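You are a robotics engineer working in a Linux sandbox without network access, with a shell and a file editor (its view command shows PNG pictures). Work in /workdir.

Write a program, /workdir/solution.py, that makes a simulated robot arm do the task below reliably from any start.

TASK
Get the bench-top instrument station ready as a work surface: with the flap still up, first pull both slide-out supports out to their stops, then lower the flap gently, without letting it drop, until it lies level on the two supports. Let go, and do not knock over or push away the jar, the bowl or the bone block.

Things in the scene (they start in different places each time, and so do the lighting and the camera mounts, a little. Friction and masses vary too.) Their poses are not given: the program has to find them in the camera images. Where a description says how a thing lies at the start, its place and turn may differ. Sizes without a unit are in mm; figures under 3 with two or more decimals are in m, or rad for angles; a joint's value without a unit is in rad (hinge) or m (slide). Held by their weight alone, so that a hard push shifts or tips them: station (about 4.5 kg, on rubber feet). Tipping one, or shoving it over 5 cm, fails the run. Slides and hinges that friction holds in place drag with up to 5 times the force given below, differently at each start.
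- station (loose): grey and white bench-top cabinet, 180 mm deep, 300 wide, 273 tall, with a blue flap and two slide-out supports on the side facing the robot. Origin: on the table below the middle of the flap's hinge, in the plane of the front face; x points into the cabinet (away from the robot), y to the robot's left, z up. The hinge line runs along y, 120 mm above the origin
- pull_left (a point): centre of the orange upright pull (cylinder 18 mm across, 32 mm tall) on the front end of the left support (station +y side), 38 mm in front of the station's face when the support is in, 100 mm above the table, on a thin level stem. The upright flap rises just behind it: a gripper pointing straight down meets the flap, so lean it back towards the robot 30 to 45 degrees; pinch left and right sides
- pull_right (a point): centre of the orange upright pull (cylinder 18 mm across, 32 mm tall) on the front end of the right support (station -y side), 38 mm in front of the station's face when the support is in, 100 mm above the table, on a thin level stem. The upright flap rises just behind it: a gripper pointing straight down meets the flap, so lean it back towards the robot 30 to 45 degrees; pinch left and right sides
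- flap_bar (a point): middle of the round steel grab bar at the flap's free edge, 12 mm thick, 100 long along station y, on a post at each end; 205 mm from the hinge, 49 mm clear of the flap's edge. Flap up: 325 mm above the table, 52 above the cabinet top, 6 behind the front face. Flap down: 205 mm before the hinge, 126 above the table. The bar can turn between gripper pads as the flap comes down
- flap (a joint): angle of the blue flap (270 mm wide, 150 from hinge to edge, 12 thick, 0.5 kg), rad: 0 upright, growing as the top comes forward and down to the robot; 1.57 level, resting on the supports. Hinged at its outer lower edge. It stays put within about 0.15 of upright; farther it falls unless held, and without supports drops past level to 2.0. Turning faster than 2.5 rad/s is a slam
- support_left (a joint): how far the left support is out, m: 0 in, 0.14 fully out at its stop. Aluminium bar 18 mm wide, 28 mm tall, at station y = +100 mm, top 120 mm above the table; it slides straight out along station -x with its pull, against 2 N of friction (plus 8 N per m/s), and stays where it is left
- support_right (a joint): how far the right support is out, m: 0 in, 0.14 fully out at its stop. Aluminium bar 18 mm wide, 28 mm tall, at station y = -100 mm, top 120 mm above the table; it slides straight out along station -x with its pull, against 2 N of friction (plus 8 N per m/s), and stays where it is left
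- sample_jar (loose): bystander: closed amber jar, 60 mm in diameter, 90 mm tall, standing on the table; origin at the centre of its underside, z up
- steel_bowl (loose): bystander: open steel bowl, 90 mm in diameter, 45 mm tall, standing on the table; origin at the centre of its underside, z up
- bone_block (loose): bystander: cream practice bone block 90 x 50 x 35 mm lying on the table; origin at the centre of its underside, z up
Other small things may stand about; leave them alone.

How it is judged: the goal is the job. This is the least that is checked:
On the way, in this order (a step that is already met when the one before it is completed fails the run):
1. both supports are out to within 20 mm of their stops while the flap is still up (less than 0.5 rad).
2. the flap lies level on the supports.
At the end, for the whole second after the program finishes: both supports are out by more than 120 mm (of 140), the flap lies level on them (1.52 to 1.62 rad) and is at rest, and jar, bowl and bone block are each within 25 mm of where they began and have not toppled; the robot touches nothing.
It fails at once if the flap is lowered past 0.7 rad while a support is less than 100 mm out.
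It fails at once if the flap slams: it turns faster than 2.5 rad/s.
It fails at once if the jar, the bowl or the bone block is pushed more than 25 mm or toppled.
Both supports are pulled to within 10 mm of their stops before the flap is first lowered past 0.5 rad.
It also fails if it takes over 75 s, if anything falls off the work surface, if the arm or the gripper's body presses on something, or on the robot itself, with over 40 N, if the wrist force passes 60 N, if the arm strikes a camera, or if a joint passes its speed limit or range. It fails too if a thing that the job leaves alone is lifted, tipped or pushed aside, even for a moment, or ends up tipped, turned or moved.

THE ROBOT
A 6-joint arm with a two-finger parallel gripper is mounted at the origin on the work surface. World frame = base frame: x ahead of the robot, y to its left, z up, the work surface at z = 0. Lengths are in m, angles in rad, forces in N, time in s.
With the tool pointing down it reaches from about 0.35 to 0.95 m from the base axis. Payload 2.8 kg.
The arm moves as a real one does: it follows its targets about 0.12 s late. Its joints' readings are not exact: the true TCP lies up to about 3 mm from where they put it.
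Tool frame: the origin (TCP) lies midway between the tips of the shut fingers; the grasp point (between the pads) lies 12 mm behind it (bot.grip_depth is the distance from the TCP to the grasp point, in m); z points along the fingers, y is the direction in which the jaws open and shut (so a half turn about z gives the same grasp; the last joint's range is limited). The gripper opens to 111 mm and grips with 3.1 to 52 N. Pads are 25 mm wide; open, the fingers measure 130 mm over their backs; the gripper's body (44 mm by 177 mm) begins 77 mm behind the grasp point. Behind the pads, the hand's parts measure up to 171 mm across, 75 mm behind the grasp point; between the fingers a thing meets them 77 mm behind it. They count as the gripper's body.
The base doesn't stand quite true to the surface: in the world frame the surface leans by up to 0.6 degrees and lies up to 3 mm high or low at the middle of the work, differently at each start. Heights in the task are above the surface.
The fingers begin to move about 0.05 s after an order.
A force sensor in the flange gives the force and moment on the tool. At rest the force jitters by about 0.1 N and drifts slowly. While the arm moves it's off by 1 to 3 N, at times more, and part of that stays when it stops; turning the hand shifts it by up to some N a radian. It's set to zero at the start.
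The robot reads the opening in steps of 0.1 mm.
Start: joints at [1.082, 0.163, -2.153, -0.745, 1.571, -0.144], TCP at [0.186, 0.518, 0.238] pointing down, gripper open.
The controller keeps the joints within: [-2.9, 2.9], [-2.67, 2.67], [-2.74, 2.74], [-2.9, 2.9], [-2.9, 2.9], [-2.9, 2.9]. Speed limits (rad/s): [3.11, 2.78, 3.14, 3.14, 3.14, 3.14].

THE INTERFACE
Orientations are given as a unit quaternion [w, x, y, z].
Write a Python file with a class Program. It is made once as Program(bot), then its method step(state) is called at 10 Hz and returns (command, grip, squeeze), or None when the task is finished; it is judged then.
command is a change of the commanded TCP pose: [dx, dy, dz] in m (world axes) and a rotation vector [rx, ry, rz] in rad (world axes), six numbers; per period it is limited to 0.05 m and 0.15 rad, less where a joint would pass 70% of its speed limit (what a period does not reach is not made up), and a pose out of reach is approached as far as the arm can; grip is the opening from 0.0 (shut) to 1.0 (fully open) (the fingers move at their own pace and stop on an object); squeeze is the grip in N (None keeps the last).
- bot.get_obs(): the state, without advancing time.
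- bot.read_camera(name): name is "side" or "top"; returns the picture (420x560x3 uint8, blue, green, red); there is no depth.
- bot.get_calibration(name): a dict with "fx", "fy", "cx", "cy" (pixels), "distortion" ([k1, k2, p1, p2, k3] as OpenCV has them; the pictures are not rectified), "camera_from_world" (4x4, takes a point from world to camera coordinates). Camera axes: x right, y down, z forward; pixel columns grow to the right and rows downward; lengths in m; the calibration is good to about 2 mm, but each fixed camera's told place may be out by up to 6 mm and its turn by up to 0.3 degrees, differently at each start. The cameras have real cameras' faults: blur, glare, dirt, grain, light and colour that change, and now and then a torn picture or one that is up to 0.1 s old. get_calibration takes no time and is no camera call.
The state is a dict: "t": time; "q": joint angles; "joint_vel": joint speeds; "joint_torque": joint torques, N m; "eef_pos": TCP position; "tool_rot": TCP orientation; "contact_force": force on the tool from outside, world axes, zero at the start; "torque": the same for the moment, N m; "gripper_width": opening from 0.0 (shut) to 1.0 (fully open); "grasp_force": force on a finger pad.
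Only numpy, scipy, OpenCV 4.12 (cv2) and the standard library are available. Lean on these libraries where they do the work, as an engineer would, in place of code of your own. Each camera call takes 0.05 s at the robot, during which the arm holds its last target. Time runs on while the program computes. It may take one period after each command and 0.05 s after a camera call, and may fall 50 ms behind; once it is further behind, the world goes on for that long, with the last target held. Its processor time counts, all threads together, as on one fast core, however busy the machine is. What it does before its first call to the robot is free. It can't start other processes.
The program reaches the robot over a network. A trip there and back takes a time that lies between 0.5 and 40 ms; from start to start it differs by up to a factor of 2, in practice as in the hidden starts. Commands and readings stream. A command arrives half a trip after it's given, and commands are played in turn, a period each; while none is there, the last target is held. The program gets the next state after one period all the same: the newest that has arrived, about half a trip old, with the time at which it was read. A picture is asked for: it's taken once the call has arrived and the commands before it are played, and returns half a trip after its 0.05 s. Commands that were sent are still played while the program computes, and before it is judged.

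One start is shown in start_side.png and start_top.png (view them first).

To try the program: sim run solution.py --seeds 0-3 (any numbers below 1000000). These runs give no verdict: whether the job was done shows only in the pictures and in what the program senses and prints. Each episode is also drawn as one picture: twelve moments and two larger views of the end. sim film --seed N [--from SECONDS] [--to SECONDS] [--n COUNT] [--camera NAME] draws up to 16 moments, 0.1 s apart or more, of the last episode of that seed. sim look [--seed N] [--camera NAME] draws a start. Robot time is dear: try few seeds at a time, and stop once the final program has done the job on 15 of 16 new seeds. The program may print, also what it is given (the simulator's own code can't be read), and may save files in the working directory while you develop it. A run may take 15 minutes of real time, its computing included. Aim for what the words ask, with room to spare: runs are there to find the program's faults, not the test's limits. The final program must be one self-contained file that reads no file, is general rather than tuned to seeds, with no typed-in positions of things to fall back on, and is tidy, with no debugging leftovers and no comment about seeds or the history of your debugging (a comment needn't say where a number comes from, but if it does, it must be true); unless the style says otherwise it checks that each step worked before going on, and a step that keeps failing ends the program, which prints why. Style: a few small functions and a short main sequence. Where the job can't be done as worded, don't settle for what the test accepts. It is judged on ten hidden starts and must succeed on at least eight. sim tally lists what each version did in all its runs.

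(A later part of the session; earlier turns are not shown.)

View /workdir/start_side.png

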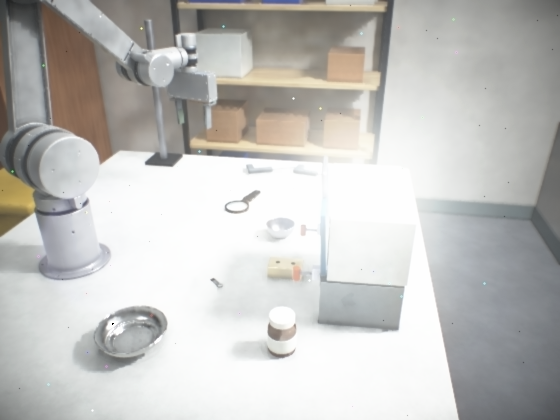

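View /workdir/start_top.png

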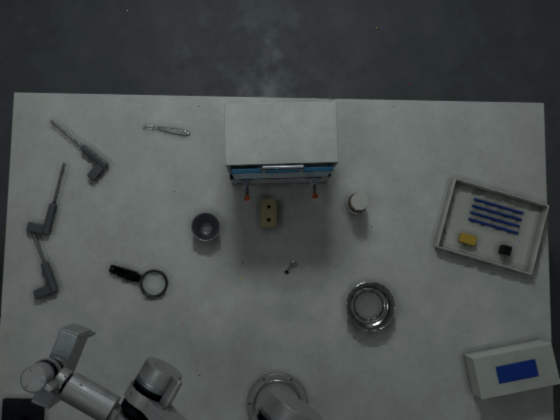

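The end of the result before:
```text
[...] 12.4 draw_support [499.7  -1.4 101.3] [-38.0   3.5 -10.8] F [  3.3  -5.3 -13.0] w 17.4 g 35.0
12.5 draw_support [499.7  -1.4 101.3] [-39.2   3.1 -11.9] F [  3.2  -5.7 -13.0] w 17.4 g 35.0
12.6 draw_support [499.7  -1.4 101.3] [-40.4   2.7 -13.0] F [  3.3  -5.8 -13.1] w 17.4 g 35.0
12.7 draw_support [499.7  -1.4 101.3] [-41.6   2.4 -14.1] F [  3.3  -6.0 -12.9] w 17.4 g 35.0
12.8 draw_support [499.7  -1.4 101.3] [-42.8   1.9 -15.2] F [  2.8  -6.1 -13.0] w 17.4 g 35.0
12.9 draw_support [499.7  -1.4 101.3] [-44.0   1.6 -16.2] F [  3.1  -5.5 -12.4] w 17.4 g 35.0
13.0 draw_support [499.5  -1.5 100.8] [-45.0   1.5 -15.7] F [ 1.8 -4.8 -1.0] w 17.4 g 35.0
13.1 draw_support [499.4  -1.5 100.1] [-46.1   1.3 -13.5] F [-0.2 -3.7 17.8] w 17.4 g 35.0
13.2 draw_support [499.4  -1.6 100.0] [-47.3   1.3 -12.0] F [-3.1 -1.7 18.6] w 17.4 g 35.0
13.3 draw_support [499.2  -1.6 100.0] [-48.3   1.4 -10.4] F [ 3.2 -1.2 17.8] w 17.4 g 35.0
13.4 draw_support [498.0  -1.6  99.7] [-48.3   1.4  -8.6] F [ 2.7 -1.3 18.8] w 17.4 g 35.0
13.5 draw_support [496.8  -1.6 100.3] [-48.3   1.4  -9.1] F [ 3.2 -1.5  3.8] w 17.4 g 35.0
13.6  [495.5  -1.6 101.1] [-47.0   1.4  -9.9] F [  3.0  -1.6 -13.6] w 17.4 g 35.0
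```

```bash
cd /workdir; python3 -c "
import pickle,numpy as np
np.set_printoptions(precision=3,suppress=True,linewidth=200)
L=pickle.load(open('logs/s9.pkl','rb'))
for r in L['rows'][::4]: print('%.1f'%r['st']['t'],r['st']['q'],r['st']['eef_pos'],r['st']['tool_rot'],r['st']['joint_torque'].round(1))
"
```

View /workdir/pics/film_17_9.png

```text
0.0 [ 1.082  0.163 -2.154 -0.744  1.571 -0.144] [0.186 0.517 0.238] [ 0.     0.818  0.575 -0.001] [ -0.2 -30.1  22.4  -4.4  -0.    0. ]
1.4 [ 1.07   0.156 -2.175 -0.771  1.567 -0.142] [0.191 0.512 0.237] [-0.001  0.822  0.57   0.006] [-20.  -50.9   2.9  -9.2  -1.    0.8]
1.8 [ 0.997  0.124 -2.29  -0.902  1.544 -0.129] [0.219 0.474 0.23 ] [-0.     0.845  0.533  0.032] [-21.1 -42.3   1.6  -9.6  -1.    0.7]
2.2 [ 0.868  0.109 -2.453 -1.135  1.517 -0.125] [0.264 0.415 0.22 ] [-0.001  0.878  0.473  0.077] [-23.1  -1.6   0.5 -10.3  -1.    0.2]
2.6 [ 0.678  0.182 -2.618 -1.49   1.504 -0.144] [0.322 0.341 0.209] [-0.002  0.91   0.392  0.134] [-24.5  34.8  -1.6 -10.9  -0.9  -0.7]
3.0 [ 0.444  0.422 -2.727 -1.959  1.519 -0.187] [0.385 0.257 0.193] [0.001 0.935 0.299 0.191] [-23.5  26.2  -4.8 -10.4   0.9  -0.7]
3.4 [ 0.206  0.715 -2.735 -2.36   1.57  -0.218] [0.442 0.173 0.173] [0.002 0.95  0.204 0.238] [-20.2  -6.   12.9  -9.1   1.   -0.7]
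3.8 [ 0.013  0.894 -2.643 -2.541  1.625 -0.215] [0.498 0.098 0.16 ] [0.003 0.951 0.117 0.285] [-16.9  -8.7   9.8  -8.3   1.    0.8]
4.2 [-0.114  0.984 -2.524 -2.583  1.666 -0.181] [0.543 0.039 0.148] [0.002 0.946 0.046 0.32 ] [-14.8  -6.2   8.8  -8.1   1.    0.7]
4.6 [-0.178  1.032 -2.438 -2.585  1.685 -0.148] [0.57  0.005 0.14 ] [0.001 0.94  0.005 0.34 ] [-13.  -11.3   7.9  -5.8   1.    0.7]
5.0 [-0.188  1.039 -2.422 -2.585  1.688 -0.141] [ 0.574 -0.001  0.139] [ 0.001  0.939 -0.002  0.344] [-13.8  -9.4   8.8  -0.9   1.    0.7]
5.4 [-0.188  1.041 -2.419 -2.582  1.688 -0.141] [ 0.575 -0.001  0.138] [ 0.001  0.939 -0.002  0.344] [-11.7   1.5  10.8   0.4   0.9   0.9]
5.8 [-0.188  1.084 -2.358 -2.563  1.686 -0.136] [ 0.589 -0.004  0.12 ] [ 0.001  0.939 -0.005  0.343] [18.6 -5.2 10.6  0.4 -0.8  0.7]
6.2 [-0.175  1.137 -2.277 -2.535  1.68  -0.13 ] [ 0.608 -0.002  0.097] [ 0.001  0.94  -0.003  0.342] [ 14.6 -14.6   8.9   0.2  -0.9   0.7]
6.6 [-0.173  1.15  -2.257 -2.528  1.679 -0.129] [ 0.613 -0.001  0.092] [ 0.001  0.939 -0.002  0.343] [ 14.9 -16.7   9.6   0.2  -0.9   0.7]
7.0 [-0.173  1.15  -2.257 -2.528  1.678 -0.129] [ 0.613 -0.001  0.092] [ 0.001  0.939 -0.002  0.343] [ 14.9 -18.8   9.6   0.2  -0.9   0.7]
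7.4 [-0.173  1.15  -2.257 -2.528  1.675 -0.129] [ 0.613 -0.002  0.092] [ 0.003  0.94  -0.003  0.342] [ 14.9 -20.5   9.6   0.2   0.6   0.7]
7.8 [-0.173  1.15  -2.257 -2.528  1.675 -0.129] [ 0.613 -0.002  0.092] [ 0.003  0.94  -0.003  0.342] [ 13.6 -18.6   7.4  -0.5   0.6   0.7]
8.2 [-0.174  1.159 -2.28  -2.562  1.673 -0.131] [ 0.603 -0.002  0.092] [ 0.004  0.939 -0.003  0.343] [-10.9  -6.6 -14.2  -8.6   3.   -0.8]
8.6 [-0.191  1.187 -2.346 -2.654  1.695 -0.146] [ 0.578 -0.002  0.092] [-0.001  0.939  0.     0.343] [-17.8  -6.1 -13.6  -7.9  -0.3  -0.7]
9.0 [-0.201  1.224 -2.406 -2.75   1.698 -0.153] [ 0.553 -0.002  0.092] [ 0.     0.939 -0.001  0.343] [-18.6  -2.4 -16.6  -8.1   0.4  -0.7]
9.4 [-0.213  1.271 -2.463 -2.853  1.705 -0.161] [ 0.529 -0.002  0.092] [ 0.001  0.939 -0.002  0.343] [-17.5  -0.9 -18.2  -7.9   0.4  -0.7]
9.8 [-0.221  1.292 -2.503 -2.898  1.71  -0.168] [ 0.514 -0.001  0.091] [-0.001  0.942 -0.002  0.336] [-15.7 -50.2 -20.4  -7.9  -0.2  -0.6]
10.2 [-0.223  1.278 -2.521 -2.897  1.71  -0.169] [ 0.511 -0.002  0.096] [-0.001  0.943 -0.002  0.334] [-16.2 -53.8 -14.4  -9.6  -0.3  -0.7]
10.6 [-0.223  1.278 -2.521 -2.897  1.71  -0.17 ] [ 0.511 -0.002  0.096] [-0.001  0.943 -0.002  0.334] [-13.3 -21.4   1.2 -11.9  -1.2  -0.5]
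11.0 [-0.223  1.285 -2.518 -2.898  1.709 -0.17 ] [ 0.51  -0.002  0.093] [-0.     0.943 -0.002  0.332] [ -3.8 -13.    6.1 -12.3  -1.7   0.1]
11.4 [-0.223  1.288 -2.516 -2.898  1.708 -0.169] [ 0.51  -0.002  0.092] [-0.     0.943 -0.003  0.332] [  9.4 -11.4   1.4 -12.3  -2.5   0.8]
11.8 [-0.219  1.287 -2.516 -2.898  1.701 -0.165] [ 0.51  -0.002  0.091] [ 0.002  0.943 -0.005  0.331] [ 14.5 -36.5 -18.4 -12.5  -1.1   0.8]
12.2 [-0.218  1.284 -2.526 -2.898  1.696 -0.164] [ 0.508 -0.002  0.092] [ 0.003  0.945 -0.005  0.328] [  7.9 -55.9 -17.5 -12.6   0.5   0.1]
12.6 [-0.218  1.283 -2.529 -2.898  1.696 -0.166] [ 0.507 -0.001  0.092] [ 0.003  0.945 -0.004  0.327] [ -5.6 -31.  -14.4 -12.6   1.4  -0.7]
13.0 [-0.219  1.284 -2.529 -2.898  1.699 -0.17 ] [ 0.507 -0.002  0.092] [ 0.003  0.945 -0.003  0.327] [-13.3  -4.8  -9.7 -12.8   2.   -0.7]
13.4 [-0.223  1.286 -2.534 -2.898  1.706 -0.174] [ 0.505 -0.002  0.091] [ 0.     0.946 -0.002  0.324] [-14.2 -48.4 -20.8 -13.    0.7  -0.7]
```

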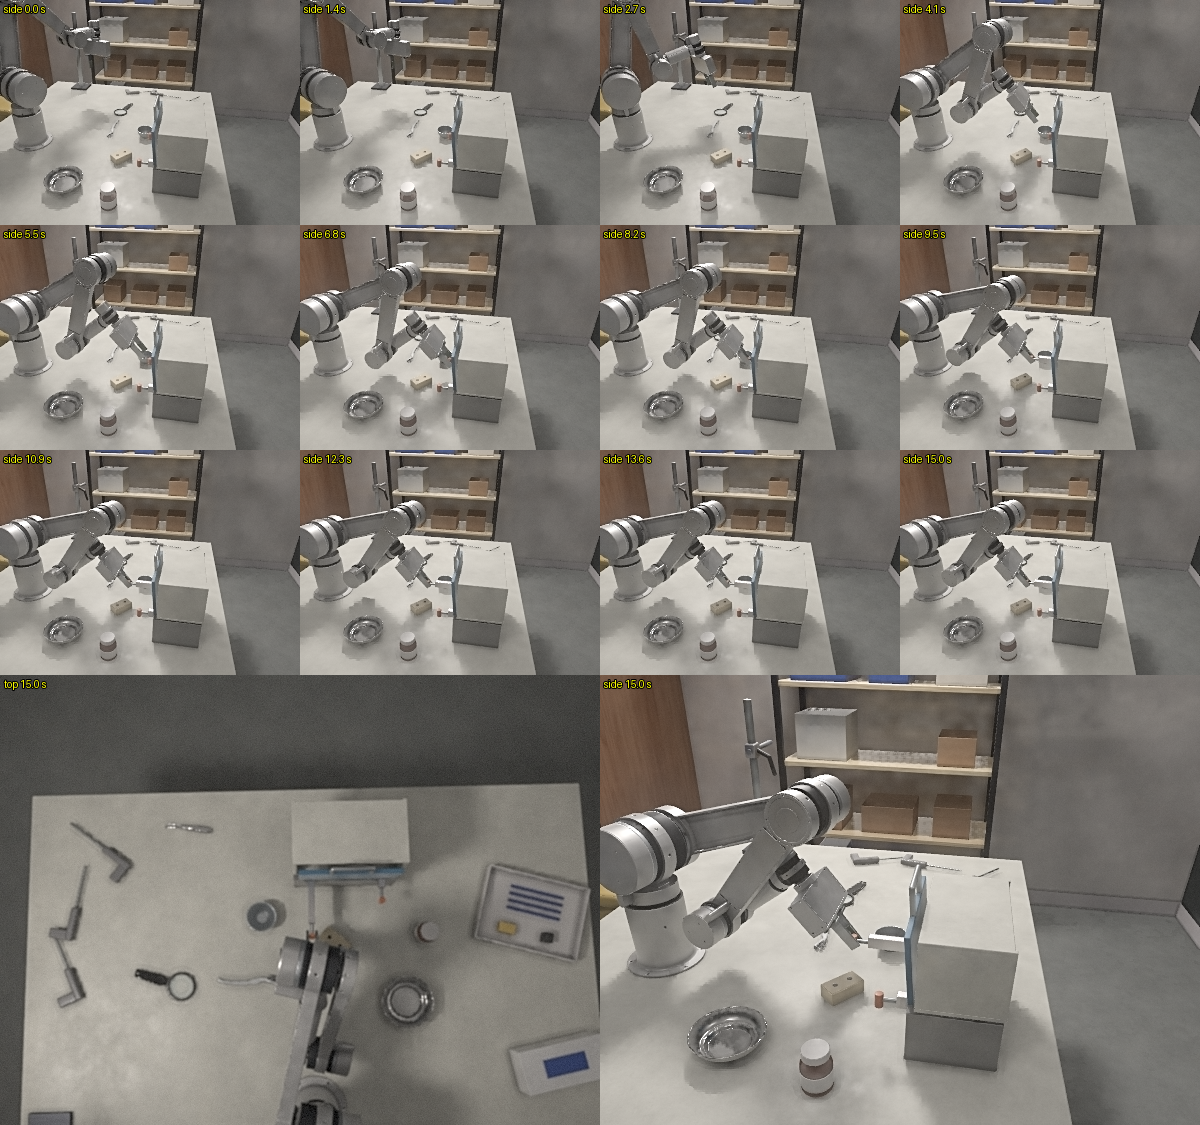

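```bash
cd /workdir; cat > kin.py <<'E'
import pickle,numpy as np
from scipy.spatial.transform import Rotation as R
from scipy.optimize import least_squares
np.set_printoptions(precision=4,suppress=True,linewidth=200)
def fk(q,p,full=False):
    d1,a2,a3,dy,d5,d6=p
    r1=R.from_euler('z',q[0]); r2=r1*R.from_euler('y',q[1]); r3=r2*R.from_euler('y',-q[2]); r4=r3*R.from_euler('y',q[3])
    r5=r4*R.from_euler('z',S5*(q[4]-np.pi/2))*R.from_euler('y',np.pi/2); r6=r5*R.from_euler('z',q[5]+np.pi)
    w=np.array([0,0,d1])+r2.apply([0,0,a2])+r3.apply([0,dy,a3])
    t=w+r4.apply([0,0,d5])+r5.apply([0,0,d6])
    return (t,r6,w) if full else (t,r6)
S5=1
if __name__=='__main__':
    rows=pickle.load(open('logs/s9.pkl','rb'))['rows'][::2]
    for S5 in(1,-1):
        s=least_squares(lambda p:np.concatenate([fk(r['st']['q'],p)[0]-r['st']['eef_pos'] for r in rows]),[.2,.4,.4,.08,.1,.25])
        print(S5,s.x,abs(s.fun).max(),max((fk(r['st']['q'],s.x)[1]*R.from_quat(np.roll(r['st']['tool_rot'],-1)).inv()).magnitude() for r in rows))
E
python3 kin.py
```

```text
1 [0.2974 0.4161 0.3506 0.0791 0.2192 0.2319] 6.169265098776577e-11 8.259363733535332e-16
-1 [0.103  0.4318 0.2958 0.1078 0.2729 0.0966] 0.044464459884604846 0.2786528418244351
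```

```bash
cd /workdir; cat > ik.py <<'E'
import numpy as np
from scipy.spatial.transform import Rotation as R
import kin
P=[0.2974,0.4161,0.3506,0.0791,0.2192,0.2319]
def ik(t,rot):
    d1,a2,a3,dy,d5,d6=P
    M=rot.as_matrix(); z=M[:,2]; c=t-d6*z
    q1=np.arctan2(c[1],c[0])-np.arcsin(dy/np.hypot(*c[:2]))
    e=np.array([np.cos(q1),np.sin(q1),0]); n=np.array([-e[1],e[0],0])
    l=np.cross(z,n); l/=np.linalg.norm(l)
    w=c-d5*l; r,h=w@e,w[2]-d1
    b=np.arccos((r*r+h*h-a2*a2-a3*a3)/(2*a2*a3))
    q2=np.arctan2(r,h)-np.arctan2(a3*np.sin(b),a2+a3*np.cos(b))
    q4=np.arctan2(l@e,l[2])-q2-b
    return np.array([q1,q2,-b,q4,np.pi/2+np.arcsin(z@n),np.arctan2(-M[:,1]@l,M[:,0]@l)]),w
def hand(yaw,lean,spin=0): return R.from_euler("ZY",[yaw,-lean])*R.from_euler("ZX",[spin,np.pi])
if __name__=='__main__':
    q=np.array([.3,1,-2.3,-2,1.8,.4]); print(ik(*kin.fk(q,P))[0])
    for z in(.1,.13,.17,.22):
      print('z',z)
      for x in np.arange(.38,.62,.03):
        s=''
        for lean in(0,10,15,20,25,30,35,40):
            h=hand(0,np.radians(lean)); q,w=ik(np.array([x,0,z])+h.apply([0,0,.0115]),h)
            s+=' |%2d %.2f %.2f%s'%(lean,q[2],q[3],' ' if q[2]>-2.7 and q[3]>-2.85 else '*')
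        print('%.2f'%x,s)
E
python3 ik.py
```

```text
[ 0.3  1.  -2.3 -2.   1.8  0.4]
z 0.1
0.38  | 0 -2.77 -1.67* |10 -2.88 -2.35* |15 -2.91 -2.73* |20 -2.92 -3.07* |25 -2.89 -3.32* |30 -2.85 -3.49* |35 -2.79 -3.59* |40 -2.72 -3.67*
0.41  | 0 -2.69 -1.57  |10 -2.79 -2.14* |15 -2.82 -2.45* |20 -2.83 -2.75* |25 -2.82 -3.01* |30 -2.79 -3.21* |35 -2.74 -3.35* |40 -2.68 -3.46*
0.44  | 0 -2.60 -1.49  |10 -2.70 -1.99* |15 -2.74 -2.26* |20 -2.75 -2.53* |25 -2.75 -2.77* |30 -2.72 -2.98* |35 -2.68 -3.14* |40 -2.63 -3.27*
0.47  | 0 -2.51 -1.42  |10 -2.62 -1.87  |15 -2.65 -2.11  |20 -2.67 -2.36  |25 -2.67 -2.58  |30 -2.65 -2.79  |35 -2.62 -2.96* |40 -2.57 -3.10*
0.50  | 0 -2.43 -1.35  |10 -2.53 -1.77  |15 -2.56 -2.00  |20 -2.58 -2.22  |25 -2.59 -2.43  |30 -2.58 -2.63  |35 -2.55 -2.80  |40 -2.51 -2.95*
0.53  | 0 -2.34 -1.29  |10 -2.44 -1.69  |15 -2.48 -1.90  |20 -2.50 -2.11  |25 -2.51 -2.31  |30 -2.50 -2.50  |35 -2.48 -2.66  |40 -2.44 -2.81 
0.56  | 0 -2.25 -1.23  |10 -2.35 -1.61  |15 -2.39 -1.81  |20 -2.41 -2.01  |25 -2.43 -2.20  |30 -2.42 -2.38  |35 -2.40 -2.54  |40 -2.37 -2.69 
0.59  | 0 -2.16 -1.18  |10 -2.27 -1.54  |15 -2.30 -1.73  |20 -2.33 -1.92  |25 -2.34 -2.10  |30 -2.34 -2.27  |35 -2.32 -2.43  |40 -2.30 -2.58 
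z 0.13
0.38  | 0 -2.75 -1.45* |10 -2.89 -2.09* |15 -2.94 -2.52* |20 -2.97 -2.96* |25 -2.96 -3.31* |30 -2.92 -3.53* |35 -2.87 -3.65* |40 -2.80 -3.73*
0.41  | 0 -2.67 -1.39  |10 -2.79 -1.93* |15 -2.84 -2.26* |20 -2.87 -2.60* |25 -2.87 -2.92* |30 -2.85 -3.17* |35 -2.81 -3.35* |40 -2.76 -3.48*
0.44  | 0 -2.58 -1.34  |10 -2.70 -1.82* |15 -2.75 -2.10* |20 -2.78 -2.39* |25 -2.79 -2.66* |30 -2.78 -2.91* |35 -2.74 -3.10* |40 -2.70 -3.25*
0.47  | 0 -2.50 -1.29  |10 -2.62 -1.73  |15 -2.66 -1.97  |20 -2.69 -2.23  |25 -2.70 -2.48* |30 -2.70 -2.71  |35 -2.67 -2.90* |40 -2.64 -3.06*
0.50  | 0 -2.41 -1.24  |10 -2.53 -1.65  |15 -2.57 -1.87  |20 -2.60 -2.11  |25 -2.62 -2.33  |30 -2.62 -2.55  |35 -2.60 -2.74  |40 -2.57 -2.90*
0.53  | 0 -2.33 -1.19  |10 -2.44 -1.58  |15 -2.49 -1.79  |20 -2.52 -2.00  |25 -2.53 -2.21  |30 -2.54 -2.42  |35 -2.52 -2.60  |40 -2.49 -2.76 
0.56  | 0 -2.24 -1.14  |10 -2.35 -1.51  |15 -2.40 -1.71  |20 -2.43 -1.91  |25 -2.45 -2.11  |30 -2.45 -2.30  |35 -2.44 -2.48  |40 -2.42 -2.64 
0.59  | 0 -2.15 -1.09  |10 -2.27 -1.45  |15 -2.31 -1.64  |20 -2.34 -1.83  |25 -2.36 -2.02  |30 -2.37 -2.20  |35 -2.36 -2.37  |40 -2.34 -2.53 
z 0.17
0.38  | 0 -2.70 -1.17* |10 -2.85 -1.70* |15 -2.92 -2.09* |20 -2.99 -2.59* |25 -3.03 -3.16* |30 -3.03 -3.57* |35 -2.98 -3.75* |40 -2.91 -3.83*
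0.41  | 0 -2.63 -1.16  |10 -2.77 -1.64* |15 -2.83 -1.94* |20 -2.88 -2.30* |25 -2.91 -2.69* |30 -2.92 -3.04* |35 -2.90 -3.30* |40 -2.85 -3.47*
0.44  | 0 -2.55 -1.14  |10 -2.68 -1.58  |15 -2.74 -1.84* |20 -2.79 -2.14* |25 -2.82 -2.45* |30 -2.83 -2.75* |35 -2.81 -3.00* |40 -2.78 -3.20*
0.47  | 0 -2.47 -1.11  |10 -2.60 -1.52  |15 -2.65 -1.76  |20 -2.70 -2.02  |25 -2.73 -2.29* |30 -2.74 -2.55* |35 -2.73 -2.78* |40 -2.71 -2.98*
0.50  | 0 -2.38 -1.08  |10 -2.51 -1.47  |15 -2.57 -1.69  |20 -2.61 -1.93  |25 -2.64 -2.16  |30 -2.65 -2.40  |35 -2.65 -2.62  |40 -2.63 -2.81 
0.53  | 0 -2.30 -1.04  |10 -2.43 -1.42  |15 -2.48 -1.63  |20 -2.52 -1.84  |25 -2.55 -2.06  |30 -2.57 -2.28  |35 -2.57 -2.48  |40 -2.55 -2.67 
0.56  | 0 -2.21 -1.01  |10 -2.34 -1.37  |15 -2.39 -1.57  |20 -2.44 -1.77  |25 -2.47 -1.98  |30 -2.48 -2.18  |35 -2.48 -2.37  |40 -2.47 -2.55 
0.59  | 0 -2.13 -0.97  |10 -2.25 -1.32  |15 -2.31 -1.51  |20 -2.35 -1.70  |25 -2.38 -1.90  |30 -2.39 -2.09  |35 -2.40 -2.27  |40 -2.39 -2.44 
z 0.22
0.38  | 0 -2.62 -0.86  |10 -2.77 -1.26* |15 -2.85 -1.53* |20 -2.93 -1.90* |25 -3.01 -2.43* |30 -3.11 -3.35* |35 nan nan* |40 -3.08 -4.15*
0.41  | 0 -2.55 -0.88  |10 -2.70 -1.28* |15 -2.77 -1.53* |20 -2.84 -1.83* |25 -2.90 -2.21* |30 -2.95 -2.64* |35 -2.97 -3.07* |40 -2.95 -3.38*
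0.44  | 0 -2.48 -0.89  |10 -2.63 -1.28  |15 -2.70 -1.51  |20 -2.76 -1.77* |25 -2.81 -2.08* |30 -2.85 -2.41* |35 -2.87 -2.74* |40 -2.86 -3.03*
0.47  | 0 -2.40 -0.89  |10 -2.55 -1.26  |15 -2.62 -1.48  |20 -2.67 -1.72  |25 -2.72 -1.99* |30 -2.76 -2.27* |35 -2.77 -2.55* |40 -2.77 -2.80*
0.50  | 0 -2.33 -0.88  |10 -2.47 -1.24  |15 -2.53 -1.45  |20 -2.59 -1.67  |25 -2.64 -1.91  |30 -2.67 -2.16  |35 -2.68 -2.40  |40 -2.68 -2.63 
0.53  | 0 -2.25 -0.86  |10 -2.39 -1.22  |15 -2.45 -1.41  |20 -2.51 -1.62  |25 -2.55 -1.84  |30 -2.58 -2.07  |35 -2.60 -2.29  |40 -2.60 -2.50 
0.56  | 0 -2.16 -0.84  |10 -2.31 -1.19  |15 -2.37 -1.38  |20 -2.42 -1.58  |25 -2.46 -1.78  |30 -2.49 -1.99  |35 -2.51 -2.20  |40 -2.51 -2.40 
0.59  | 0 -2.08 -0.81  |10 -2.22 -1.15  |15 -2.28 -1.34  |20 -2.33 -1.53  |25 -2.38 -1.72  |30 -2.40 -1.92  |35 -2.42 -2.11  |40 -2.42 -2.30 
/workdir/ik.py:12: RuntimeWarning: invalid value encountered in arccos
  b=np.arccos((r*r+h*h-a2*a2-a3*a3)/(2*a2*a3))
```

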